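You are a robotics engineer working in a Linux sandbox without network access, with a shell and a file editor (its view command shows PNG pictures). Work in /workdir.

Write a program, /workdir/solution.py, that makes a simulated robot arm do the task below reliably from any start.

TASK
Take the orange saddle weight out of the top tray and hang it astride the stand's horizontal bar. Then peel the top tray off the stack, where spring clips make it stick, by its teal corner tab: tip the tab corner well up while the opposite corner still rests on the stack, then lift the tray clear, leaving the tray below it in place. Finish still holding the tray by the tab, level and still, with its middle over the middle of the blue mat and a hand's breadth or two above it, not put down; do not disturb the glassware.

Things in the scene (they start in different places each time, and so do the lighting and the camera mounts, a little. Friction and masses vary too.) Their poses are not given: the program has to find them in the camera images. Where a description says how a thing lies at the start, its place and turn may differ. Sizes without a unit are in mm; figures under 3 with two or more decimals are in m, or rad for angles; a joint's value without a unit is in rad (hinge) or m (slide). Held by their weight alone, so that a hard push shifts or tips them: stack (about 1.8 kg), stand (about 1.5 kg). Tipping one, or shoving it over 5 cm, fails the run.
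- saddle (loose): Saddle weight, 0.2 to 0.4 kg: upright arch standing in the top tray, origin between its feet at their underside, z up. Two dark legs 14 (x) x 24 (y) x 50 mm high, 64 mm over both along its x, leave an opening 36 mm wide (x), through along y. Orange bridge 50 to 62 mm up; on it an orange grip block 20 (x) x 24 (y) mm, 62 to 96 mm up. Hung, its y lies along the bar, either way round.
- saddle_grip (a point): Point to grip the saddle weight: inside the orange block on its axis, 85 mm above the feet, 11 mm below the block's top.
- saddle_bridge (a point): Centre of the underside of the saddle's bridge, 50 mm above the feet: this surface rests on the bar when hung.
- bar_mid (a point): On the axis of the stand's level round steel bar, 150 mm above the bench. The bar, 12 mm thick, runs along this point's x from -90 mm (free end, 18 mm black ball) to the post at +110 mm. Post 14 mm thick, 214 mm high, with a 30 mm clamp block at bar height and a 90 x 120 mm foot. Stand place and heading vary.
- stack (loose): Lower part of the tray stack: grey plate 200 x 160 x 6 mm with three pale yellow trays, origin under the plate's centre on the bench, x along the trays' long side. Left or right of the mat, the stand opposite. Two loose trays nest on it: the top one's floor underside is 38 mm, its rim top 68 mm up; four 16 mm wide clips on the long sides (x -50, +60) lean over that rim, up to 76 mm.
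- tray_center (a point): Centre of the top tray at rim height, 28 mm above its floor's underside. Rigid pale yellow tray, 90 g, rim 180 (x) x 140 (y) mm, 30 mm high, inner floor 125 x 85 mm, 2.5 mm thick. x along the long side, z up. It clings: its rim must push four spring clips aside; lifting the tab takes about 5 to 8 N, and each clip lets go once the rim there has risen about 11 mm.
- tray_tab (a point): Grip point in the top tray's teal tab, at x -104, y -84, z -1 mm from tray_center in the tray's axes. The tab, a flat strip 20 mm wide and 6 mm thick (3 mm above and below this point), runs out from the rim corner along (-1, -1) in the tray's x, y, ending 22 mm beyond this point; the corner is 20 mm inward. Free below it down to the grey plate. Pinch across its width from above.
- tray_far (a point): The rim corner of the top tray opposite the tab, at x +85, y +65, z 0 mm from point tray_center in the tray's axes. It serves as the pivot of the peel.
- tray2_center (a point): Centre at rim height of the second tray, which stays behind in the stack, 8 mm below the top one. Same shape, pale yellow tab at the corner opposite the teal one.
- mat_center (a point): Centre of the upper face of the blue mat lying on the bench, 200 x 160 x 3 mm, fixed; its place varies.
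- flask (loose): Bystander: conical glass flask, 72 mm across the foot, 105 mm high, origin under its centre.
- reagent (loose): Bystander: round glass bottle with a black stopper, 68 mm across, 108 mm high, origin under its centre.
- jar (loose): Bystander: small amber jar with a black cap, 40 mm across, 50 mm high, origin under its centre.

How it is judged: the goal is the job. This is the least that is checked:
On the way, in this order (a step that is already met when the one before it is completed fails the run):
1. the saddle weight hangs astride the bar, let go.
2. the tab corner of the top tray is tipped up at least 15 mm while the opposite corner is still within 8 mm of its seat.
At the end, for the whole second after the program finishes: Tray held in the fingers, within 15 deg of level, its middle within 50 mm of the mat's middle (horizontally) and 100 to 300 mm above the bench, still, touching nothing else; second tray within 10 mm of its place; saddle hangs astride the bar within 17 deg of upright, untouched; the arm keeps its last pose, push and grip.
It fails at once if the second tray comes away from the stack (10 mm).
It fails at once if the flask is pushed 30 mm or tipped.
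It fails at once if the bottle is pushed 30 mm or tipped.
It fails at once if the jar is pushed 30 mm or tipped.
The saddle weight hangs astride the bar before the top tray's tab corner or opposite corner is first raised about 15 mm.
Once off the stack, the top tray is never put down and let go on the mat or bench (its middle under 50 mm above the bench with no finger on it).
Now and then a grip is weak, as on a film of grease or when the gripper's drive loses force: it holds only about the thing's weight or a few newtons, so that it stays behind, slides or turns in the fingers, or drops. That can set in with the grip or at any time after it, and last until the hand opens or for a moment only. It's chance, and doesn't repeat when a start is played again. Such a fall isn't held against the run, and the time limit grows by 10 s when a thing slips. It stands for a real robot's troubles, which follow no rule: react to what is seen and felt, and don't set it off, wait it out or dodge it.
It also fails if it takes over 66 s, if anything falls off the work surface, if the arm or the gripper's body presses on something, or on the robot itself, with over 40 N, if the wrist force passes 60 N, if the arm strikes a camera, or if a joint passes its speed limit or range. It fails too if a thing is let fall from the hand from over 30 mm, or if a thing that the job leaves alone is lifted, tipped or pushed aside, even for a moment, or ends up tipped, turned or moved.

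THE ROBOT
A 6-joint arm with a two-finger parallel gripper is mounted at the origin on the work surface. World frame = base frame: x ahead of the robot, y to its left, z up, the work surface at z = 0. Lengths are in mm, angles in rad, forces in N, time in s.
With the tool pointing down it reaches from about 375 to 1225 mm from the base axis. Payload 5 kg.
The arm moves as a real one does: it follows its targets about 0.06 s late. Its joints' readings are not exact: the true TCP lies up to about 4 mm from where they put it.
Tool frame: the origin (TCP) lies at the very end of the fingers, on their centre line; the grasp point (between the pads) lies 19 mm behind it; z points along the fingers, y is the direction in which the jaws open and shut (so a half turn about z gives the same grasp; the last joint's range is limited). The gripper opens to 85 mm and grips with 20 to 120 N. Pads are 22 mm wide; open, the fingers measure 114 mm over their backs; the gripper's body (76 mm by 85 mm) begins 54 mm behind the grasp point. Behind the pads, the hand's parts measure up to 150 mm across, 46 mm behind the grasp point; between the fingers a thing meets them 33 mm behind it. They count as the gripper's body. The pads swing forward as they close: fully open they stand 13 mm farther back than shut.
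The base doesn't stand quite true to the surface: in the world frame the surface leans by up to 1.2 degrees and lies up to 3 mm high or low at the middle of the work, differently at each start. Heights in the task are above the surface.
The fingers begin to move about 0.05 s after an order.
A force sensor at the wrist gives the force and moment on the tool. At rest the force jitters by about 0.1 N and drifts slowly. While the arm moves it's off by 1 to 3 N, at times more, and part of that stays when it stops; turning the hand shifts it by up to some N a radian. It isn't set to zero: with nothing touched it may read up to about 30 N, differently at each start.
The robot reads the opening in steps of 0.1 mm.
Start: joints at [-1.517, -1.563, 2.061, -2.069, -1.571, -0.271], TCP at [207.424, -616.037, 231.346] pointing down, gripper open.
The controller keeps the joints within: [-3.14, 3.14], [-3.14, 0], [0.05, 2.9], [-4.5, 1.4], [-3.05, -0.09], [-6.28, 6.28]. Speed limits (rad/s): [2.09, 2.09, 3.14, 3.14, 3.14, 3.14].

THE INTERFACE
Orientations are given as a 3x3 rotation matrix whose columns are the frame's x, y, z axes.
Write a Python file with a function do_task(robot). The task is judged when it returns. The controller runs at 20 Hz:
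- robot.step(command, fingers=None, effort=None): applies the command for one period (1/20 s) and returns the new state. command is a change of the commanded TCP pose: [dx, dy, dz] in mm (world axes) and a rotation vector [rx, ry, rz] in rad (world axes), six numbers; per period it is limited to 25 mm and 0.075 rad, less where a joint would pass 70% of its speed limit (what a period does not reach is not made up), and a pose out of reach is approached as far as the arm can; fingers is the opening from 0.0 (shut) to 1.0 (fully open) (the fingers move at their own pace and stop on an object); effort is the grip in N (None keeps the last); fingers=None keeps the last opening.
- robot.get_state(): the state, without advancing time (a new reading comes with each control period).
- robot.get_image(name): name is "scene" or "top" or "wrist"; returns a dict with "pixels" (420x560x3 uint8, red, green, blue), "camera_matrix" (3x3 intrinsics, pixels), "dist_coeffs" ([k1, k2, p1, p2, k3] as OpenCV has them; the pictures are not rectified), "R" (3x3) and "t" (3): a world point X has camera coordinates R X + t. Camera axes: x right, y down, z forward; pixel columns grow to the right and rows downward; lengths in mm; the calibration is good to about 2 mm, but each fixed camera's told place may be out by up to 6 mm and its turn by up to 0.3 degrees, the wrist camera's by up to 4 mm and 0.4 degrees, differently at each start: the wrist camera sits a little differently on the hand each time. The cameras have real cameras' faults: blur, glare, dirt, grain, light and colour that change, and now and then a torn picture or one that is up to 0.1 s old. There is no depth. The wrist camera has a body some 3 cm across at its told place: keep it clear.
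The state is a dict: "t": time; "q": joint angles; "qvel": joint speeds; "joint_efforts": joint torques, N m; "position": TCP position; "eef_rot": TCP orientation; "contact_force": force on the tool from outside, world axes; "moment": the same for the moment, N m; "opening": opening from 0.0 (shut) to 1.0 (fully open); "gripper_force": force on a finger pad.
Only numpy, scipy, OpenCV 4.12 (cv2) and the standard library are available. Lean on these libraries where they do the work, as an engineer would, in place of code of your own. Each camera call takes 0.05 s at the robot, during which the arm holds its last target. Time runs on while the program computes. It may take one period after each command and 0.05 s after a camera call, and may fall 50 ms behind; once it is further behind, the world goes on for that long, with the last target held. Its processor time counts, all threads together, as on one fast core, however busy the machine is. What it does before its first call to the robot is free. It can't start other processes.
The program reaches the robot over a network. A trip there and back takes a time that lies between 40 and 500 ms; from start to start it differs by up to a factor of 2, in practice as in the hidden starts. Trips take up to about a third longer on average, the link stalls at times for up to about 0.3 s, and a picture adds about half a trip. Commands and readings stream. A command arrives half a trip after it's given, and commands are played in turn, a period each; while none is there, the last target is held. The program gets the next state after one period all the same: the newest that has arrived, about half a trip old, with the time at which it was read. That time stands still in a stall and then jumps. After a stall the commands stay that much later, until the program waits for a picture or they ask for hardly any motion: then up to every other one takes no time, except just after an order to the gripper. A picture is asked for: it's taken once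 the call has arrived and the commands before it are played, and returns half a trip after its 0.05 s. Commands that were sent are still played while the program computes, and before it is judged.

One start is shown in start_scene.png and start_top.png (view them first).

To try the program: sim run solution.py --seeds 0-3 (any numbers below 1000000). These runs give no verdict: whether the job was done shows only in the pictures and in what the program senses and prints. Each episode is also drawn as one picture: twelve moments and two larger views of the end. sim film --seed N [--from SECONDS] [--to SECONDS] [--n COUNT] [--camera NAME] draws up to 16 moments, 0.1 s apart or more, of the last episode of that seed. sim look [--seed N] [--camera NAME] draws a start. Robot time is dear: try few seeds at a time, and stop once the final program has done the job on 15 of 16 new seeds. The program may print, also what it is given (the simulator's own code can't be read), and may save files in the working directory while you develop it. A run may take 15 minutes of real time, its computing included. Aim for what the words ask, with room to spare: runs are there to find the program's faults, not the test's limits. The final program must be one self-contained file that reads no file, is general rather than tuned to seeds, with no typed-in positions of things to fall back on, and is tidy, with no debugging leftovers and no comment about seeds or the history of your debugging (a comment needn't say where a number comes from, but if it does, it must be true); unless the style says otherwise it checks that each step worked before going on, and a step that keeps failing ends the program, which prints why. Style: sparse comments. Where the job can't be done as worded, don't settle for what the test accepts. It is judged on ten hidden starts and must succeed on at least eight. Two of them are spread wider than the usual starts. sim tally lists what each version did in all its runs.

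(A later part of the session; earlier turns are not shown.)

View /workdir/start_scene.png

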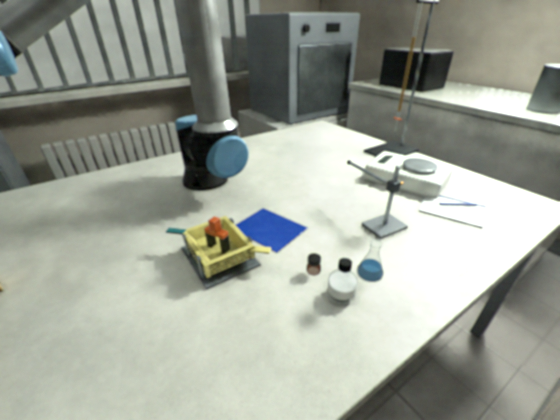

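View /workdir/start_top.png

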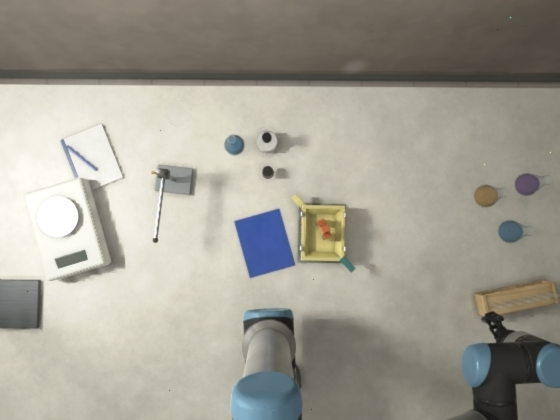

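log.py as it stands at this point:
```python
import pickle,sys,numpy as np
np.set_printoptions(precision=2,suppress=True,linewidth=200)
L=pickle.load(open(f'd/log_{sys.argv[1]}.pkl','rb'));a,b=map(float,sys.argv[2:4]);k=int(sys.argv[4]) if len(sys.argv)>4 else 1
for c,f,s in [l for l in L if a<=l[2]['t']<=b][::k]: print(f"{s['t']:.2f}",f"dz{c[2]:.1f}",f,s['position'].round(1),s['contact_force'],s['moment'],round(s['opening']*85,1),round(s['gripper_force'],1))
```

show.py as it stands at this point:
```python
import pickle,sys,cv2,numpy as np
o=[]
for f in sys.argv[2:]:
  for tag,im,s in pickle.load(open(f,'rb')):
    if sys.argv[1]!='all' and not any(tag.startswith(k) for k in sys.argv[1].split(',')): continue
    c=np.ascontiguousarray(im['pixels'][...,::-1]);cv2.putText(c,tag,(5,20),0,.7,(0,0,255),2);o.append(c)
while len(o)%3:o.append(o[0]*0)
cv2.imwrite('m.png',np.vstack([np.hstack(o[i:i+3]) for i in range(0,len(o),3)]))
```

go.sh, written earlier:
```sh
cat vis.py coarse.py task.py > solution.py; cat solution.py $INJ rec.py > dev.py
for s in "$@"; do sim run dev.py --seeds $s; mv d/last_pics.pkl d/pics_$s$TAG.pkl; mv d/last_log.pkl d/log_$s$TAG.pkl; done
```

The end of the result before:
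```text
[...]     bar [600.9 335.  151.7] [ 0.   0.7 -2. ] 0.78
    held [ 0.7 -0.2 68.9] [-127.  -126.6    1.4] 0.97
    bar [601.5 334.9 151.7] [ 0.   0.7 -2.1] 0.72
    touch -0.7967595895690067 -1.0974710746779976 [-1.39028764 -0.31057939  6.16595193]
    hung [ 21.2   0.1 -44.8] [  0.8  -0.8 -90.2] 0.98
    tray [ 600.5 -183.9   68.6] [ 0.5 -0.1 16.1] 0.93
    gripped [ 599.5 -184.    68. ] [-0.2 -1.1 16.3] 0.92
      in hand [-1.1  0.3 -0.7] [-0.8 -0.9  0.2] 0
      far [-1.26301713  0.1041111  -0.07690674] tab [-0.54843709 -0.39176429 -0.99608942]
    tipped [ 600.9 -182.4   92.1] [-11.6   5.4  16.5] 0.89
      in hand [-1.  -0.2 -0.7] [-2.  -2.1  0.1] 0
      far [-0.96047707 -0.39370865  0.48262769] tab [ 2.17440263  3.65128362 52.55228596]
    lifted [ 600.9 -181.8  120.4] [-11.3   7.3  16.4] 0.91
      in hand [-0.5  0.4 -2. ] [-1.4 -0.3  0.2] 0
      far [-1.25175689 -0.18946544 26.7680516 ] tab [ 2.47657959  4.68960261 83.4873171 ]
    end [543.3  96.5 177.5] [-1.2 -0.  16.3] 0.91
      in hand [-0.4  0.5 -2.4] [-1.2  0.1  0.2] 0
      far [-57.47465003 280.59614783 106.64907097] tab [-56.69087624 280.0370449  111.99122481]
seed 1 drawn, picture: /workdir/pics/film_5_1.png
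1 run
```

```bash
cd /workdir; python3 log.py 1 9.5 14 2; echo; python3 log.py 1 16 19.5 2; echo; python3 log.py 1 23 33 2; python3 show.py all d/pics_1.pkl
```

View /workdir/pics/film_5_1.png

View /workdir/m.png

```text
9.50 dz0.0 None [ 598.8 -187.9  161.9] [-1.62 -6.62 -4.57] [-0.11 -0.01  0.07] 50.0 0.0
9.73 dz-1.4 None [ 598.9 -187.9  161.9] [-1.65 -6.68 -4.38] [-0.1  -0.    0.06] 50.0 0.0
9.82 dz-4.5 None [ 599.1 -188.   160.6] [-1.44 -6.54 -2.33] [-0.09 -0.02  0.05] 50.0 0.0
9.93 dz-4.5 None [ 599.3 -188.1  152.9] [-1.88 -6.58 -4.46] [-0.1  -0.    0.06] 50.0 0.0
10.03 dz-4.5 None [ 599.4 -188.1  142.7] [-1.4  -6.81 -4.49] [-0.1   0.01  0.06] 50.0 0.0
10.13 dz-4.5 None [ 599.7 -188.2  133.6] [-1.31 -6.75 -4.16] [-0.1  -0.01  0.06] 50.0 0.0
10.22 dz-4.5 None [ 599.9 -188.2  125.3] [-1.36 -6.79 -4.04] [-0.1  -0.01  0.07] 50.0 0.0
10.33 dz-1.4 None [ 600.2 -188.3  115.6] [-1.2  -7.02 -4.72] [-0.1  -0.01  0.06] 50.0 0.0
10.43 dz0.0 None [ 600.1 -188.2  110.1] [-1.65 -6.56 -5.03] [-0.09 -0.    0.06] 50.0 0.0
10.53 dz0.0 None [ 600.3 -188.3  110. ] [-1.43 -6.68 -4.45] [-0.1  -0.02  0.07] 50.0 0.0
10.63 dz0.0 None [ 600.4 -188.3  110.2] [-1.53 -6.5  -4.52] [-0.1  -0.01  0.06] 49.5 0.0
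10.73 dz0.0 None [ 600.4 -188.3  110.2] [-1.52 -6.57 -4.46] [-0.09 -0.02  0.07] 35.6 0.0
10.83 dz0.0 None [ 600.4 -188.3  110.3] [-1.48 -6.73 -4.64] [-0.11 -0.02  0.05] 20.6 0.0
10.93 dz0.0 None [ 600.6 -188.5  110.5] [-1.95 -6.61 -0.46] [-0.19  0.26  0.05] 18.7 78.1
11.03 dz0.0 None [ 600.6 -188.5  110.5] [-1.74 -6.35 -0.41] [-0.19  0.25  0.05] 18.7 78.1
11.13 dz4.2 None [ 600.5 -188.4  110.7] [-1.3  -6.91 -7.34] [-0.19 -0.09  0.06] 18.7 78.1
11.23 dz4.6 None [ 599.9 -188.1  115.5] [-1.87 -6.27 -8.12] [-0.09  0.02  0.07] 18.7 78.1
11.33 dz4.2 None [ 600.1 -188.2  124.9] [-1.74 -5.83 -7.44] [-0.11 -0.02  0.06] 18.7 78.1
11.43 dz0.0 None [ 600.3 -188.3  133.3] [-1.91 -7.01 -6.13] [-0.11 -0.03  0.05] 18.7 78.1
11.53 dz0.0 None [ 600.4 -188.4  135.4] [-1.5  -6.91 -7.35] [-0.11 -0.01  0.06] 18.7 78.1
11.76 dz1.5 None [ 600.2 -188.2  135. ] [-1.51 -6.65 -7.55] [-0.11 -0.    0.06] 18.7 78.1
11.86 dz7.3 None [ 599.9 -188.1  136.9] [-2.19 -6.57 -9.24] [-0.09  0.03  0.06] 18.7 78.1
11.96 dz13.2 None [ 599.7 -188.   148.4] [-1.22 -6.94 -9.39] [-0.09  0.02  0.07] 18.7 78.1
12.06 dz19.0 None [ 599.8 -188.   172.1] [ -1.29  -6.31 -10.01] [-0.1   0.02  0.06] 18.7 78.1
12.16 dz13.2 None [ 600.1 -188.1  206.5] [-1.23 -6.21 -6.86] [-0.12 -0.06  0.06] 18.7 78.1
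12.26 dz7.3 None [ 600.6 -188.4  236.8] [-1.38 -5.59 -5.02] [-0.11 -0.05  0.06] 18.7 78.1
12.35 dz1.5 None [ 600.7 -188.5  253.5] [-1.02 -6.79 -5.41] [-0.11 -0.02  0.07] 18.7 78.1
12.46 dz0.0 None [ 600.6 -188.3  260.3] [-1.75 -7.18 -6.  ] [-0.21 -0.01  0.07] 18.7 78.1
12.56 dz0.0 None [ 600.5 -184.   260. ] [-1.37 -8.   -7.33] [-0.33  0.02  0.07] 18.7 78.1
12.66 dz0.0 None [ 600.9 -172.   259.8] [-1.59 -8.27 -6.74] [-0.34  0.01  0.05] 18.7 78.1
12.76 dz0.0 None [ 601.8 -152.2  259.8] [-2.2  -8.32 -5.95] [-0.33  0.01  0.04] 18.7 78.1
12.86 dz0.0 None [ 602.8 -125.9  259.8] [-1.23 -6.5  -7.94] [-0.12  0.01  0.02] 18.7 78.1
12.95 dz0.0 None [ 603.9 -100.5  259.9] [-0.34 -5.7  -6.21] [-0.1   0.03  0.  ] 18.7 78.1
13.06 dz0.0 None [605.1 -70.6 260. ] [-1.25 -5.69 -7.44] [-0.1   0.02 -0.01] 18.7 78.1
13.16 dz0.0 None [606.2 -43.  260.1] [-1.21 -5.39 -6.96] [-0.11  0.04 -0.02] 18.7 78.1
13.26 dz0.0 None [607.4 -15.5 260.2] [ 0.56 -4.99 -8.04] [-0.11  0.04 -0.04] 18.7 78.1
13.36 dz0.0 None [608.5  12.  260.3] [ 0.34 -5.59 -7.58] [-0.11  0.05 -0.05] 18.7 78.1
13.45 dz0.0 None [609.6  37.3 260.3] [-0.47 -7.26 -7.13] [-0.09  0.08 -0.07] 18.7 78.1
13.55 dz0.0 None [610.7  64.8 260.4] [ 0.14 -5.53 -6.54] [-0.09  0.08 -0.07] 18.7 78.1
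13.66 dz0.0 None [611.9  94.6 260.5] [ 1.92 -6.19 -7.36] [-0.09  0.08 -0.09] 18.7 78.1
13.76 dz0.0 None [613.1 122.2 260.5] [ 1.8  -6.29 -7.  ] [-0.07  0.08 -0.1 ] 18.7 78.1
13.85 dz0.0 None [614.1 147.4 260.6] [ 2.02 -5.74 -9.01] [-0.05  0.09 -0.1 ] 18.7 78.1
13.96 dz0.0 None [615.4 177.2 260.7] [ 1.17 -5.1  -7.02] [-0.05  0.08 -0.12] 18.7 78.1

16.02 dz0.0 None [620.8 333.8 181.7] [ 2.02 -7.39 -8.69] [-0.03  0.11 -0.1 ] 18.7 78.1
16.12 dz0.0 None [621.  333.9 181.7] [ 2.27 -7.41 -7.36] [-0.01  0.07 -0.1 ] 18.7 78.1
16.34 dz-0.5 None [621.2 333.9 181.8] [ 2.17 -7.39 -7.06] [ 0.01  0.11 -0.11] 18.7 78.1
16.44 dz0.0 None [621.6 333.8 181.1] [ 2.5  -7.44 -7.65] [-0.02  0.05 -0.1 ] 18.7 78.1
16.53 dz0.0 None [621.7 333.7 181. ] [ 2.38 -7.26 -7.45] [-0.01  0.08 -0.09] 18.7 78.1
16.64 dz0.0 None [621.7 333.7 181. ] [ 2.57 -7.4  -7.34] [-0.02  0.09 -0.1 ] 18.7 78.1
16.73 dz-0.2 None [621.7 333.7 181. ] [ 2.4  -7.42 -7.11] [-0.    0.09 -0.09] 18.7 78.1
16.84 dz-0.2 None [621.7 333.8 180.5] [ 2.42 -7.44 -7.55] [-0.    0.08 -0.1 ] 18.7 78.1
16.94 dz-0.2 None [621.7 333.7 180. ] [ 2.38 -7.37 -7.15] [-0.    0.09 -0.1 ] 18.7 78.1
17.03 dz-0.2 None [621.7 333.7 179.6] [ 2.48 -7.5  -7.31] [-0.01  0.09 -0.1 ] 18.7 78.1
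17.13 dz-0.2 None [621.7 333.8 179.1] [ 2.18 -7.31 -7.31] [-0.01  0.09 -0.11] 18.7 78.1
17.23 dz-0.2 None [621.6 333.8 178.6] [ 2.42 -7.36 -7.29] [-0.01  0.08 -0.11] 18.7 78.1
17.33 dz-0.2 None [621.7 333.7 178.1] [ 2.15 -7.38 -7.62] [-0.01  0.09 -0.11] 18.7 78.1
17.44 dz-0.2 None [621.6 333.7 177.6] [ 2.39 -7.35 -7.33] [-0.01  0.09 -0.09] 18.7 78.1
17.54 dz-0.2 None [621.6 333.8 177.1] [ 2.37 -7.16 -7.32] [-0.01  0.08 -0.1 ] 18.7 78.1
17.64 dz-0.2 None [621.6 333.7 176.6] [ 2.36 -7.28 -7.5 ] [-0.01  0.07 -0.1 ] 18.7 78.1
17.73 dz-0.2 None [621.6 333.8 176.1] [ 2.49 -7.14 -7.37] [-0.01  0.09 -0.09] 18.7 78.1
17.83 dz-0.2 None [621.6 333.8 175.7] [ 2.31 -7.07 -7.01] [-0.01  0.09 -0.1 ] 18.7 78.1
17.94 dz0.0 None [621.8 333.8 175.4] [ 1.37 -7.52 -1.61] [-0.13  0.48 -0.11] 18.7 78.8
18.04 dz0.0 None [621.9 333.8 175.4] [ 0.92 -7.66 -1.14] [-0.15  0.57 -0.1 ] 18.7 78.9
18.13 dz0.0 None [621.9 333.8 175.4] [ 0.97 -7.55 -1.27] [-0.14  0.54 -0.09] 18.7 78.9
18.24 dz0.0 0.5882352941176471 [621.9 333.8 175.4] [ 1.09 -7.56 -1.35] [-0.14  0.53 -0.1 ] 18.7 78.9
18.33 dz0.0 None [621.8 333.8 175.3] [ 2.48 -7.26 -4.46] [-0.01  0.07 -0.11] 24.5 0.0
18.44 dz0.0 None [621.8 333.8 175.2] [ 2.39 -7.15 -4.11] [-0.01  0.07 -0.11] 40.5 0.0
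18.54 dz0.0 None [621.8 333.8 175.2] [ 2.49 -7.16 -4.32] [-0.01  0.06 -0.1 ] 49.9 0.0
18.64 dz0.0 None [621.8 333.8 175.2] [ 2.52 -7.3  -4.29] [-0.01  0.06 -0.11] 50.0 0.0
18.73 dz0.0 None [621.8 333.8 175.2] [ 2.53 -7.39 -4.39] [-0.    0.06 -0.1 ] 50.0 0.0
18.84 dz0.0 None [621.8 333.8 175.2] [ 2.34 -7.15 -4.39] [-0.01  0.07 -0.1 ] 50.0 0.0
19.05 dz4.2 None [621.8 333.8 175.3] [ 2.41 -7.08 -5.28] [-0.02  0.07 -0.1 ] 50.0 0.0
19.16 dz7.0 None [621.4 333.7 181. ] [ 1.7  -8.11 -6.79] [-0.01  0.08 -0.1 ] 50.0 0.0
19.25 dz7.0 None [621.7 333.8 193.5] [ 3.28 -7.6  -4.07] [-0.01  0.06 -0.1 ] 50.0 0.0
19.36 dz7.0 None [621.8 333.8 209. ] [ 2.55 -7.43 -4.93] [-0.    0.07 -0.09] 50.0 0.0
19.45 dz4.2 None [621.8 333.8 221.8] [ 2.59 -7.81 -4.28] [-0.01  0.06 -0.1 ] 50.0 0.0

23.02 dz0.0 None [ 524.5 -294.   111.8] [ 0.79 -5.47 -4.3 ] [-0.07  0.05 -0.07] 50.0 0.0
23.25 dz-4.3 None [ 524.6 -294.2  111.8] [ 0.61 -5.71 -3.53] [-0.09  0.04 -0.07] 50.0 0.0
23.34 dz-5.7 None [ 524.8 -294.3  107.1] [-0.01 -5.84 -2.95] [-0.08  0.03 -0.07] 50.0 0.0
23.45 dz-5.7 None [ 524.5 -294.    95. ] [ 0.33 -5.37 -4.18] [-0.07  0.06 -0.06] 50.0 0.0
23.55 dz-5.7 None [ 524.3 -293.8   83.5] [ 0.55 -5.71 -4.28] [-0.08  0.06 -0.08] 50.0 0.0
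23.65 dz-5.7 None [ 524.1 -293.6   72.1] [-0.28 -5.73 -4.33] [-0.09  0.07 -0.08] 50.0 0.0
23.74 dz-4.3 None [ 524.  -293.5   61.7] [ 0.5  -6.19 -4.48] [-0.09  0.05 -0.08] 50.0 0.0
23.85 dz0.0 None [ 523.7 -293.2   51.3] [ 0.58 -5.88 -5.83] [-0.07  0.06 -0.08] 50.0 0.0
23.95 dz0.0 None [ 523.7 -293.1   49.3] [ 0.72 -5.33 -4.53] [-0.1   0.05 -0.07] 50.0 0.0
24.05 dz0.0 0.0 [ 523.8 -293.3   49.5] [ 0.62 -5.66 -4.45] [-0.09  0.04 -0.08] 50.0 0.0
24.14 dz0.0 None [ 523.9 -293.3   49.6] [ 0.73 -5.55 -4.78] [-0.1   0.04 -0.07] 44.2 0.0
24.24 dz0.0 None [ 523.9 -293.3   49.6] [ 0.55 -5.78 -4.53] [-0.09  0.05 -0.08] 29.3 0.0
24.35 dz0.0 None [ 524.  -293.4   49.8] [-0.07 -5.03  0.63] [ 0.19  0.25 -0.06] 16.9 117.2
24.45 dz0.0 None [ 524.  -293.4   49.8] [ 0.07 -4.89 -0.09] [ 0.15  0.21 -0.05] 16.8 117.1
24.55 dz0.0 None [ 524.  -293.5   49.9] [ 0.42 -5.01 -0.46] [ 0.12  0.15 -0.06] 16.8 117.2
24.65 dz0.0 None [ 524.  -293.4   49.8] [ 0.25 -4.89 -0.39] [ 0.11  0.15 -0.05] 16.8 117.2
24.87 dz0.1 None [ 524.  -293.4   49.9] [ 0.24 -4.96 -0.27] [ 0.1   0.16 -0.05] 16.8 117.2
24.98 dz0.5 None [ 524.  -293.4   50. ] [ 0.98 -5.49 -2.78] [-0.02 -0.06 -0.08] 16.8 117.2
25.07 dz0.9 None [ 523.8 -293.3   50.5] [ 0.81 -5.89 -4.98] [-0.08  0.01 -0.1 ] 16.8 117.2
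25.18 dz1.3 None [ 523.7 -293.4   52.2] [ 1.07 -5.48 -4.82] [-0.03  0.02 -0.07] 16.8 117.2
25.27 dz1.4 None [ 523.6 -293.5   54.4] [ 0.81 -5.07 -6.76] [ 0.11  0.   -0.09] 16.8 117.2
25.38 dz1.4 None [ 523.5 -293.6   57.3] [ 0.4  -4.29 -6.92] [ 0.23 -0.09 -0.02] 16.8 117.5
25.47 dz1.4 None [ 523.4 -293.6   59.9] [ 0.77 -4.89 -7.25] [ 0.29 -0.11  0.02] 16.8 117.4
25.57 dz1.4 None [ 523.4 -293.7   63.1] [ 0.97 -4.33 -6.73] [ 0.29 -0.3   0.03] 16.8 117.5
25.68 dz1.4 None [ 523.5 -294.    66.1] [ 1.64 -6.71 -6.63] [-0.25 -0.38  0.02] 16.8 117.5
25.77 dz1.4 None [ 523.6 -294.1   68.8] [ 1.03 -6.61 -5.84] [-0.3  -0.18  0.03] 16.8 117.6
25.87 dz1.4 None [ 523.6 -294.1   71.7] [ 1.   -6.95 -5.64] [-0.39 -0.12  0.03] 16.8 117.6
25.97 dz1.4 None [ 523.6 -294.2   74.6] [ 1.33 -7.91 -4.92] [-0.59 -0.24 -0.12] 16.8 117.7
26.07 dz1.4 None [ 523.7 -294.2   77.5] [ 2.06 -8.06 -5.01] [-0.54 -0.29 -0.13] 16.8 117.7
26.18 dz1.4 None [ 523.8 -294.    80.6] [ 1.46 -7.75 -5.4 ] [-0.48 -0.29 -0.13] 16.8 117.7
26.27 dz1.4 None [ 523.8 -293.8   83.3] [ 1.37 -6.37 -5.31] [ 0.   -0.19 -0.18] 16.8 117.7
26.38 dz1.4 None [ 523.9 -293.6   86.2] [ 0.99 -6.19 -5.63] [-0.02 -0.22 -0.18] 16.8 117.7
26.48 dz1.4 None [ 524.  -293.4   89.1] [ 0.9  -6.2  -5.58] [-0.11 -0.2  -0.18] 16.8 117.7
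26.57 dz1.4 None [ 524.1 -293.3   91.7] [ 0.73 -6.52 -5.59] [-0.1  -0.16 -0.16] 16.8 117.7
26.67 dz1.4 None [ 524.3 -293.    94.5] [ 0.67 -6.77 -5.18] [-0.12 -0.18 -0.18] 16.8 117.7
26.77 dz1.3 None [ 524.5 -292.8   97.6] [ 0.71 -7.22 -4.87] [-0.16 -0.22 -0.18] 16.8 117.7
26.87 dz0.9 None [ 524.6 -292.5  100.1] [ 0.84 -7.07 -5.01] [-0.17 -0.26 -0.2 ] 16.8 117.7
26.98 dz0.5 None [ 524.8 -292.3  102.4] [ 0.72 -7.11 -5.03] [-0.21 -0.27 -0.22] 16.8 117.7
27.07 dz0.1 None [ 524.9 -292.1  103.5] [ 0.94 -7.14 -4.94] [-0.22 -0.29 -0.23] 16.8 117.7
27.17 dz0.0 None [ 525.  -292.1  104. ] [ 1.18 -7.3  -5.18] [-0.22 -0.35 -0.24] 16.8 117.7
27.27 dz0.0 None [ 524.9 -292.1  104. ] [ 1.11 -7.29 -5.43] [-0.19 -0.36 -0.24] 16.8 117.7
27.50 dz1.2 None [ 524.9 -292.   104.2] [ 1.06 -7.09 -5.93] [-0.13 -0.39 -0.25] 16.8 117.7
27.60 dz1.2 None [ 524.9 -292.   106.3] [ 1.61 -6.45 -5.78] [-0.04 -0.36 -0.23] 16.8 117.7
27.70 dz1.2 None [ 524.9 -292.   108.7] [ 1.36 -6.73 -6.04] [-0.13 -0.27 -0.21] 16.8 117.6
27.80 dz1.2 None [ 524.8 -292.   111.1] [ 0.83 -7.07 -6.31] [-0.24 -0.2  -0.23] 16.8 117.6
27.90 dz1.2 None [ 524.8 -292.   113.6] [ 1.31 -6.72 -6.25] [-0.16 -0.24 -0.23] 16.8 117.6
28.00 dz1.2 None [ 524.8 -292.   115.9] [ 1.03 -6.39 -5.88] [-0.01 -0.22 -0.19] 16.8 117.6
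28.10 dz1.2 None [ 524.8 -291.9  118.3] [ 1.22 -5.25 -5.84] [ 0.27 -0.14 -0.08] 16.8 117.6
28.20 dz1.2 None [ 524.8 -291.9  120.7] [ 0.9  -5.15 -6.04] [ 0.26 -0.13 -0.07] 16.8 117.6
28.30 dz1.2 None [ 524.8 -291.9  123.1] [ 1.06 -5.58 -6.14] [ 0.25 -0.13 -0.08] 16.8 117.6
28.40 dz1.2 None [ 524.8 -291.9  125.5] [ 1.   -5.62 -6.1 ] [ 0.25 -0.13 -0.08] 16.8 117.6
28.50 dz1.2 None [ 524.8 -291.9  127.9] [ 1.32 -5.42 -5.7 ] [ 0.25 -0.14 -0.07] 16.8 117.6
28.59 dz1.2 None [ 524.8 -291.9  130.1] [ 0.83 -5.54 -5.8 ] [ 0.25 -0.13 -0.08] 16.8 117.6
28.69 dz0.0 None [ 524.8 -291.9  132.5] [ 0.78 -5.57 -6.05] [ 0.26 -0.13 -0.08] 16.8 117.6
28.80 dz0.0 None [ 524.9 -292.   133.9] [ 0.83 -5.43 -5.78] [ 0.25 -0.13 -0.08] 16.8 117.6
29.02 dz1.4 None [ 524.8 -291.9  133.8] [ 0.97 -5.46 -6.09] [ 0.25 -0.15 -0.08] 16.8 117.6
29.12 dz6.9 None [ 524.6 -291.7  135.6] [ 1.06 -5.22 -7.95] [ 0.3  -0.13 -0.07] 16.8 117.6
29.21 dz6.9 None [ 524.5 -291.7  144.8] [ 0.3 -4.9 -7.2] [ 0.28 -0.13 -0.07] 16.8 117.6
29.31 dz6.9 None [ 524.8 -291.9  159. ] [ 0.43 -5.91 -5.75] [ 0.25 -0.14 -0.07] 16.8 117.6
29.42 dz6.9 None [ 524.8 -291.9  174.1] [ 1.12 -4.88 -5.97] [ 0.26 -0.13 -0.08] 16.8 117.6
29.52 dz6.9 None [ 524.8 -291.9  187.9] [ 1.   -5.26 -6.8 ] [ 0.25 -0.15 -0.07] 16.8 117.6
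29.61 dz4.1 None [ 524.8 -291.9  200.6] [ 1.68 -5.57 -6.03] [ 0.25 -0.14 -0.08] 16.8 117.6
29.72 dz-0.3 None [ 525.1 -292.1  212.5] [ 1.21 -5.34 -3.8 ] [ 0.19 -0.15 -0.06] 16.8 117.6
29.81 dz-1.3 None [ 524.8 -290.6  214.1] [ 1.04 -7.16 -5.67] [-0.03 -0.18 -0.04] 16.8 117.6
29.92 dz-2.2 None [ 522.2 -278.7  211.4] [ 1.16 -8.16 -5.42] [ 0.   -0.19 -0.05] 16.8 117.6
30.02 dz-2.2 None [ 517.8 -257.5  207.4] [ 1.82 -5.37 -5.93] [ 0.17 -0.12 -0.07] 16.8 117.6
30.12 dz-2.2 None [ 512.9 -234.   203. ] [ 0.54 -5.45 -5.67] [ 0.16 -0.09 -0.08] 16.8 117.6
30.22 dz-2.2 None [ 508.  -210.5  198.7] [ 0.9  -5.31 -5.8 ] [ 0.13 -0.06 -0.08] 16.8 117.6
30.32 dz-2.2 None [ 503.2 -187.2  194.3] [ 1.62 -5.32 -5.72] [ 0.09 -0.04 -0.07] 16.8 117.6
30.41 dz-2.2 None [ 498.8 -165.8  190.3] [ 1.75 -5.1  -6.11] [ 0.06 -0.01 -0.08] 16.8 117.6
30.51 dz-2.2 None [ 494.  -142.4  186. ] [ 0.98 -6.13 -5.79] [ 0.04 -0.   -0.08] 16.8 117.6
30.61 dz-2.2 None [ 489.1 -119.1  181.6] [ 1.11 -5.61 -4.55] [-0.02  0.03 -0.08] 16.8 117.6
30.72 dz-2.2 None [483.9 -93.8 176.9] [ 0.06 -5.22 -5.18] [-0.03  0.04 -0.07] 16.8 117.6
30.82 dz-2.2 None [479.1 -70.4 172.5] [ 0.33 -6.89 -5.06] [-0.08  0.07 -0.08] 16.8 117.6
30.92 dz-1.8 None [474.3 -47.1 168.2] [ 1.76 -6.47 -5.83] [-0.13  0.09 -0.07] 16.8 117.6
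31.01 dz-0.8 None [470.1 -27.6 164.5] [ 0.15 -4.62 -6.36] [ 0.1   0.19 -0.07] 16.8 117.6
31.12 dz0.0 None [467.4 -15.1 162.1] [ 0.45 -4.22 -6.12] [ 0.06  0.2  -0.07] 16.8 117.6
31.22 dz0.0 None [467.2 -13.3 161.8] [ 0.62 -5.56 -5.12] [-0.15  0.13 -0.08] 16.8 117.6
```

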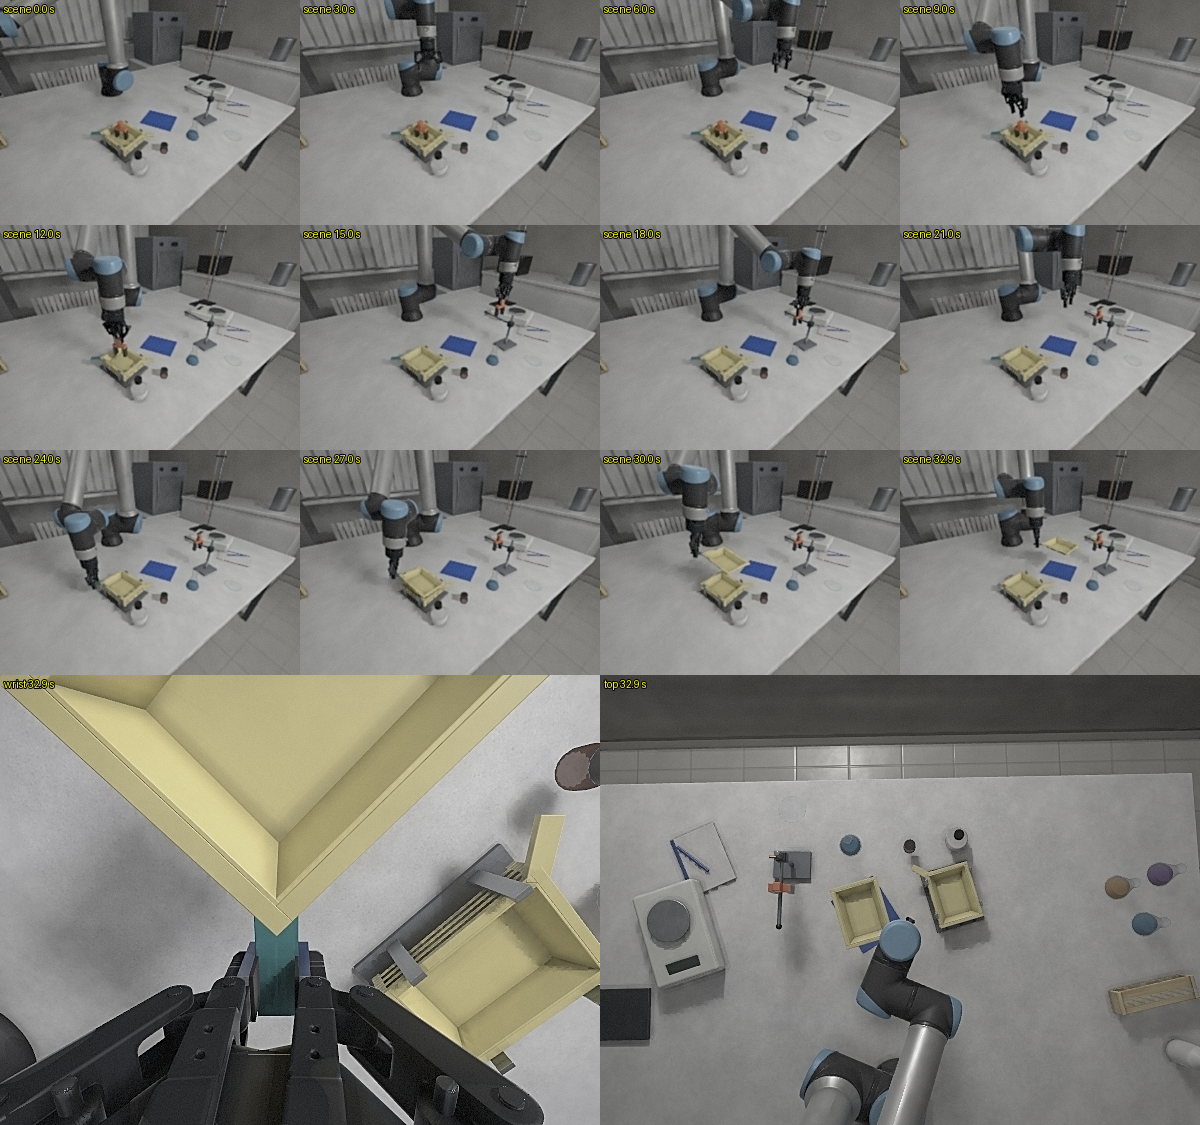

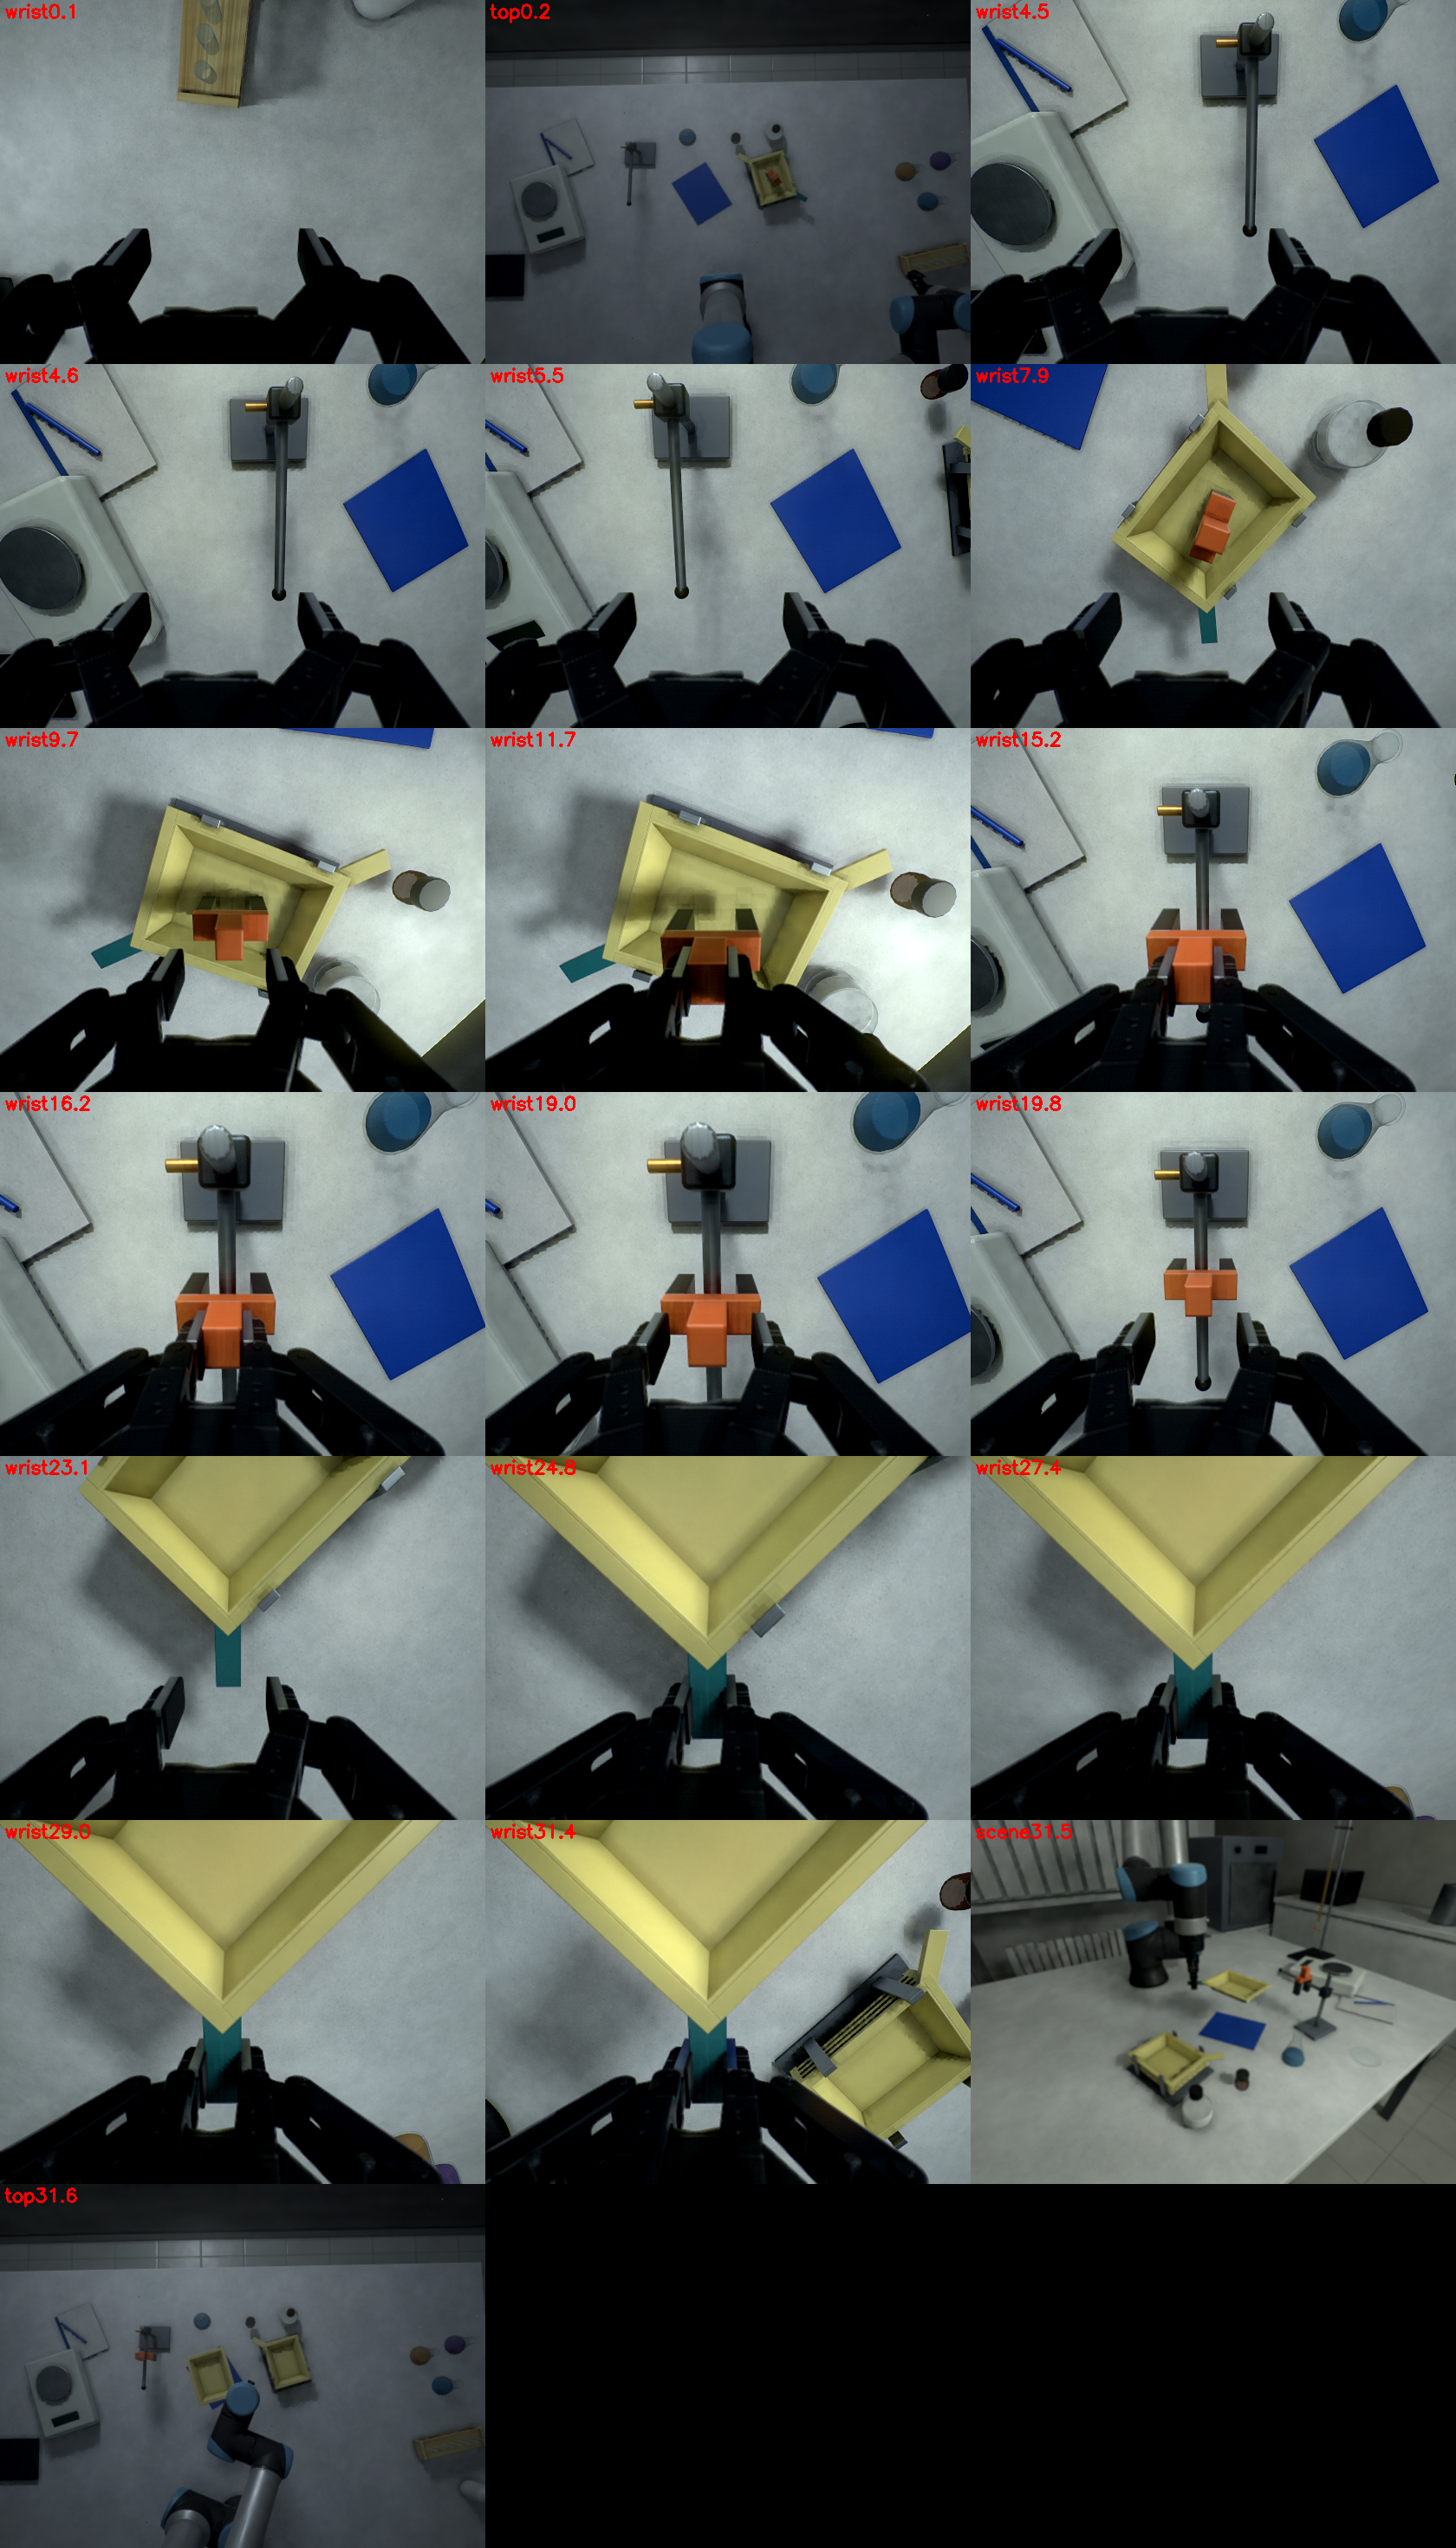

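```bash
cd /workdir; bash go.sh 2 3 4 5 6 7 | grep -v "far \[\|^1 run"
```

```text
seed 2: ran (29.9 s, 0.56 s of it while the program computed)
  peaks (forces smoothed over 0.04 s; joint_speed as a share of its limit): {'wrist_N': 5.34, 'joint_speed': 0.36}
  printed:
    [-3.15115726  0.89291779  1.67781133] 0.9090909090909091
    bar [ 599.8 -332.   148.5] [  0.    0.3 -12.4] 0.78
    tray [577.8 143.   69.7] [  0.7  -0.3 -13.6] 0.95
    sad [584.8 140.4  44.1] [ -0.3  -0.7 153.8] 1.0
    sad [585.1 140.3  44.6] [  0.5  -0.1 -26.1] 1.0
    held [ 1.2  0.  68.8] [-126.6 -126.8    1.6] 1.0
    held [ 0.5 -0.1 69.9] [-126.5 -126.7    2. ] 1.0
    bar [ 601.  -332.6  148.5] [  0.    0.3 -12.5] 0.78
    held [ 0.9 -0.1 70. ] [-126.4 -126.5    2.4] 1.0
    bar [ 601.7 -332.9  148.5] [  0.    0.3 -12.5] 0.81
    touch -2.075834440961671 -2.317050492616488 [-1.35930996  1.19195454  6.3760969 ]
    hung [ 20.9   1.  -46.8] [  1.8  -0.1 -90. ] 1.0
    tray [577.3 143.9  69.1] [  0.9  -0.6 -13.7] 0.91
    gripped [577.2 143.5  68.7] [  1.8  -0.4 -13.9] 0.92
      in hand [-0.2 -0.5 -0.6] [ 0.9  0.2 -0.3] 0
    tipped [578.9 144.   92.9] [ -7.8   8.5 -13.7] 0.92
      in hand [-0.2 -1.  -0.3] [-0.5 -1.2 -0.3] 0
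    lifted [579.  144.6 121.7] [ -7.1  10.  -13.8] 0.93
      in hand [ 0.1 -0.3 -1.3] [ 0.1  0.3 -0.2] 0
    end [491.9 -87.9 178. ] [ -0.4   0.5 -13.7] 0.95
      in hand [-0.1  0.2 -1.9] [-0.4  0.4 -0. ] 0
seed 2 drawn, picture: /workdir/pics/film_6_2.png
seed 3: ran (31.77 s, 0.53 s of it while the program computed)
  peaks (forces smoothed over 0.04 s; joint_speed as a share of its limit): {'wrist_N': 7.24, 'joint_speed': 0.61}
  printed:
    [ 0.12305142  0.31208528 -0.60850476] 1.0
    bar [432.  212.9 149.5] [-0.  -0.5 -9.3] 0.87
    tray [ 580.  -208.7   64.5] [ 0.7 -0.6  3.3] 0.94
    sad [ 566.5 -216.1   38.2] [ 0.3 -0.1 19.5] 1.0
    sad [ 567.6 -216.1   38.7] [ 0.5 -0.1 19.2] 1.0
    held [ 0.7  0.3 69.3] [-126.5 -127.     1.1] 0.93
    held [-1.   0.3 69.6] [126.9 127.2   0. ] 1.0
    bar [434.8 212.  149.6] [-0.  -0.5 -9.4] 0.8
    held [ 0.1  0.4 69.7] [-127.2 -127.1    1. ] 0.93
    bar [435.1 211.2 149.6] [-0.  -0.5 -9.3] 0.91
    touch -3.527683343478884 -3.780324064395387 [-1.90466144  0.13694552  6.62958842]
    hung [ 20.8   1.3 -48.1] [  1.9  -0.3 -89.4] 0.99
    tray [ 579.9 -208.3   64.4] [ 0.9 -0.7  3.3] 0.87
    gripped [ 579.7 -208.5   64.9] [ 1.  -1.6  3.4] 0.81
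      in hand [-0.3 -0.1  0.2] [ 0.1 -0.9  0.1] 0
    tipped [ 581.4 -207.5   88.8] [-9.6  6.1  3.4] 0.85
      in hand [-0.2 -0.7  0.2] [-1.1 -2.1 -0.2] 0
    lifted [ 581.  -206.7  117.4] [-9.9  7.1  3.6] 0.87
      in hand [-0.2  0.1 -1. ] [-1.4 -1.1  0.1] 0
    end [520.  -39.7 179.3] [-0.7 -0.6  3.3] 0.7
      in hand [ 0.1  0.1 -0.7] [-0.7 -0.6 -0. ] 0
seed 3 drawn, picture: /workdir/pics/film_7_3.png
seed 4: ran (30.47 s, 0.59 s of it while the program computed)
  peaks (forces smoothed over 0.04 s; joint_speed as a share of its limit): {'wrist_N': 5.57, 'joint_speed': 0.42}
  printed:
    [0.91253811 0.25121843 3.5673169 ] 1.0
    bar [ 494.4 -286.   153.5] [ 0.   0.2 -8.7] 0.69
    tray [586.2 236.7  69.4] [ -0.1   0.2 -13.6] 0.94
    sad [602.8 229.4  43. ] [-0.2  0.   2.5] 1.0
    sad [603.8 228.9  43.5] [0.4 0.3 2.9] 1.0
    held [ 1.  -0.2 68.6] [-126.9 -126.6    1.2] 1.0
    held [-1.  -0.3 69.6] [1.272e+02 1.269e+02 1.000e-01] 0.99
    bar [ 493.9 -286.8  153.6] [ 0.   0.2 -8.6] 0.7
    held [-0.8 -0.2 69.4] [ 1.273e+02  1.269e+02 -1.000e-01] 1.0
    bar [ 494.2 -287.1  153.6] [ 0.   0.1 -8.7] 0.69
    touch 0.6036058777611117 0.36585264743894186 [-0.86880698  0.90476323  6.32715909]
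    hung [ 20.4   0.1 -44.3] [  0.3  -0.5 -89.7] 0.99
    tray [586.1 237.9  69. ] [ -0.1   0.2 -13.7] 0.88
    gripped [585.7 238.3  68.1] [ -0.5  -0.2 -13.4] 0.85
      in hand [-0.6  0.4 -1. ] [-0.4 -0.4  0.3] 0
    tipped [588.8 240.6  87.7] [  3.5  -6.4 -13.4] 0.72
      in hand [ 0.8  2.1 -4.9] [ 13.5 -15.3   0.1] 0
    lifted [588.2 239.7 123. ] [ -8.   10.6 -14. ] 0.01
      in hand [-0.4  0.4  0. ] [ 0.1  0.2 -0.3] 0
    end [613.3 -28.3 179.4] [ -3.   -3.9 -14.3] 0.03
      in hand [ 1.3  0.2 -0.5] [-2.6 -4.2 -0.6] 0
seed 4 drawn, picture: /workdir/pics/film_8_4.png
seed 5: ran (34.5 s, 0.53 s of it while the program computed)
  peaks (forces smoothed over 0.04 s; joint_speed as a share of its limit): {'wrist_N': 6.5, 'joint_speed': 0.57}
  printed:
    [2.84571698 1.24187223 2.5756952 ] 1.0
    bar [623.7 314.7 157.7] [  0.    0.1 -12.6] 0.85
    tray [ 478.5 -373.    60.6] [ 0.4 -0.2 -6.9] 0.92
    sad [ 478.9 -371.8   34.8] [ 0.4 -0.2 -2.6] 1.0
    sad [ 479.1 -371.7   35.1] [ 0.6  0.  -2.4] 1.0
    held [ 1.2 -0.1 68.5] [-126.4 -126.8    1.5] 1.0
    held [ 1.2 -0.1 69.4] [-126.2 -126.9    1.8] 1.0
    bar [624.6 314.3 157.8] [  0.    0.1 -12.7] 0.89
    held [ 1.3  0.  69.1] [-126.  -127.2    1.7] 1.0
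    bar [625.8 313.9 157.8] [  0.    0.1 -12.9] 0.78
    touch -1.6664969142869381 -2.073167036229222 [-1.16766167 -0.24054669  6.27312477]
    hung [ 21.2   0.7 -46. ] [  1.5  -0.5 -89.8] 1.0
    tray [ 478.7 -372.8   61.1] [ 0.6 -0.2 -7. ] 0.88
    gripped [ 477.1 -372.5   61.3] [-1.4 -3.1 -6.5] 0.79
      in hand [-1.7  0.3  0. ] [-1.7 -3.   0.5] 0
    tipped [ 479.9 -372.1   85.3] [-9.9  6.7 -6.5] 0.87
      in hand [-0.8 -0.7 -0. ] [-1.7 -2.9  0.1] 0
    lifted [ 480.1 -371.2  114.3] [-9.5  8.1 -6.4] 0.86
      in hand [-0.4  0.2 -0.7] [-1.4 -1.5  0.3] 0
    end [519.7   8.9 179.5] [-1.4 -1.1 -6.6] 0.87
      in hand [-0.2  0.6 -0.4] [-1.3 -1.2  0.4] 0
seed 5 drawn, picture: /workdir/pics/film_9_5.png
seed 6: ran (30.66 s, 0.55 s of it while the program computed)
  peaks (forces smoothed over 0.04 s; joint_speed as a share of its limit): {'wrist_N': 6.23, 'joint_speed': 0.35}
  printed:
    [-0.16881354  1.2650408  -1.80872878] 1.0
    bar [ 665.6 -215.1  153.6] [ 0.   0.4 -4.3] 0.8
    tray [564.2 170.   71.6] [ 0.2  0.1 -3.6] 0.95
    sad [552.8 174.5  46. ] [0.3 0.1 6.6] 0.98
    sad [554.  174.3  46.4] [0.2 0.5 6.6] 1.0
    held [-0.4 -0.2 67.6] [126.7 127.    0.5] 1.0
    held [-0.8 -0.3 69.4] [127.4 127.2  -0.5] 0.97
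    bar [ 667.2 -216.2  153.7] [ 0.   0.4 -4.3] 0.85
    held [ 0.3 -0.3 69.5] [-127.  -126.4    1.6] 0.99
    bar [ 671.2 -216.9  153.7] [ 0.   0.4 -4.3] 0.87
    touch -1.479785564929216 -1.8292199807111729 [-1.27259399  0.76222559  6.66885813]
    hung [ 20.2   0.7 -46.2] [  0.8   0.1 -89.7] 0.97
    tray [564.2 171.1  71.1] [ 0.3  0.1 -3.7] 0.92
    gripped [564.2 171.   70.8] [ 0.4  0.1 -3.6] 0.92
      in hand [-0.2 -0.1 -0.6] [0.1 0.  0. ] 0
    tipped [566.2 172.   94.6] [-9.6  8.5 -3.6] 0.92
      in hand [ 0.  -0.6 -0.5] [-1.  -1.1 -0.1] 0
    lifted [566.1 172.9 123.8] [-9.6  9.5 -3.5] 0.91
      in hand [ 0.1  0.3 -1.1] [-1.  -0.   0.1] 0
    end [575.9 -87.6 178.3] [-1.   0.2 -3.5] 0.93
      in hand [-0.   0.5 -1.5] [-1.   0.2  0.2] 0
seed 6 drawn, picture: /workdir/pics/film_10_6.png
seed 7: ran (31.72 s, 0.53 s of it while the program computed)
  peaks (forces smoothed over 0.04 s; joint_speed as a share of its limit): {'wrist_N': 7.68, 'joint_speed': 0.58}
  printed:
    [-0.17190508 -0.89724211  0.16617151] 1.0
    bar [500.1 316.5 159.4] [ 0.  -0.3 10. ] 0.87
    tray [ 557.3 -139.9   67. ] [ 0.5 -0.4 -8.7] 0.94
    sad [ 569.1 -140.2   41.8] [ -0.3  -0.7 148.4] 1.0
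    sad [ 569.7 -140.6   42.1] [  0.4  -0.1 -31.6] 1.0
    held [ 0.5  0.  68.8] [-126.6 -127.2    1. ] 1.0
    held [-0.8 -0.3 70.4] [-127.1 -127.1    0.7] 1.0
    bar [502.7 316.4 159.4] [ 0.  -0.3  9.9] 0.83
    held [-0.2 -0.3 70.6] [-127.  -126.6    1.3] 1.0
    bar [505.1 316.5 159.5] [ 0.  -0.3  9.9] 0.89
    touch -3.207618585045566 -3.7804387313076973 [-2.44461911 -0.60569723  8.99988778]
    hung [ 20.9   1.5 -48.1] [  2.1   0.2 -89.5] 1.0
    tray [ 557.  -138.3   66.3] [ 0.8 -0.6 -8.7] 0.9
    gripped [ 557.  -138.4   66.3] [ 1.8 -0.4 -8.7] 0.86
      in hand [-0.1  0.  -0.2] [ 1.1  0.3 -0. ] 0
    tipped [ 559.2 -137.7   90.8] [-7.6  8.4 -8.9] 0.86
      in hand [ 0.2 -0.6  0.4] [ 0.2 -0.8 -0.3] 0
    lifted [ 559.  -136.8  119.5] [-7.5  9.4 -8.7] 0.88
      in hand [ 0.3  0.2 -0.6] [ 0.2  0.1 -0. ] 0
    end [560.   96.6 178.5] [ 0.1  0.3 -8.6] 0.88
      in hand [ 0.   0.5 -1.4] [0.1 0.3 0.1] 0
seed 7 drawn, picture: /workdir/pics/film_11_7.png
```

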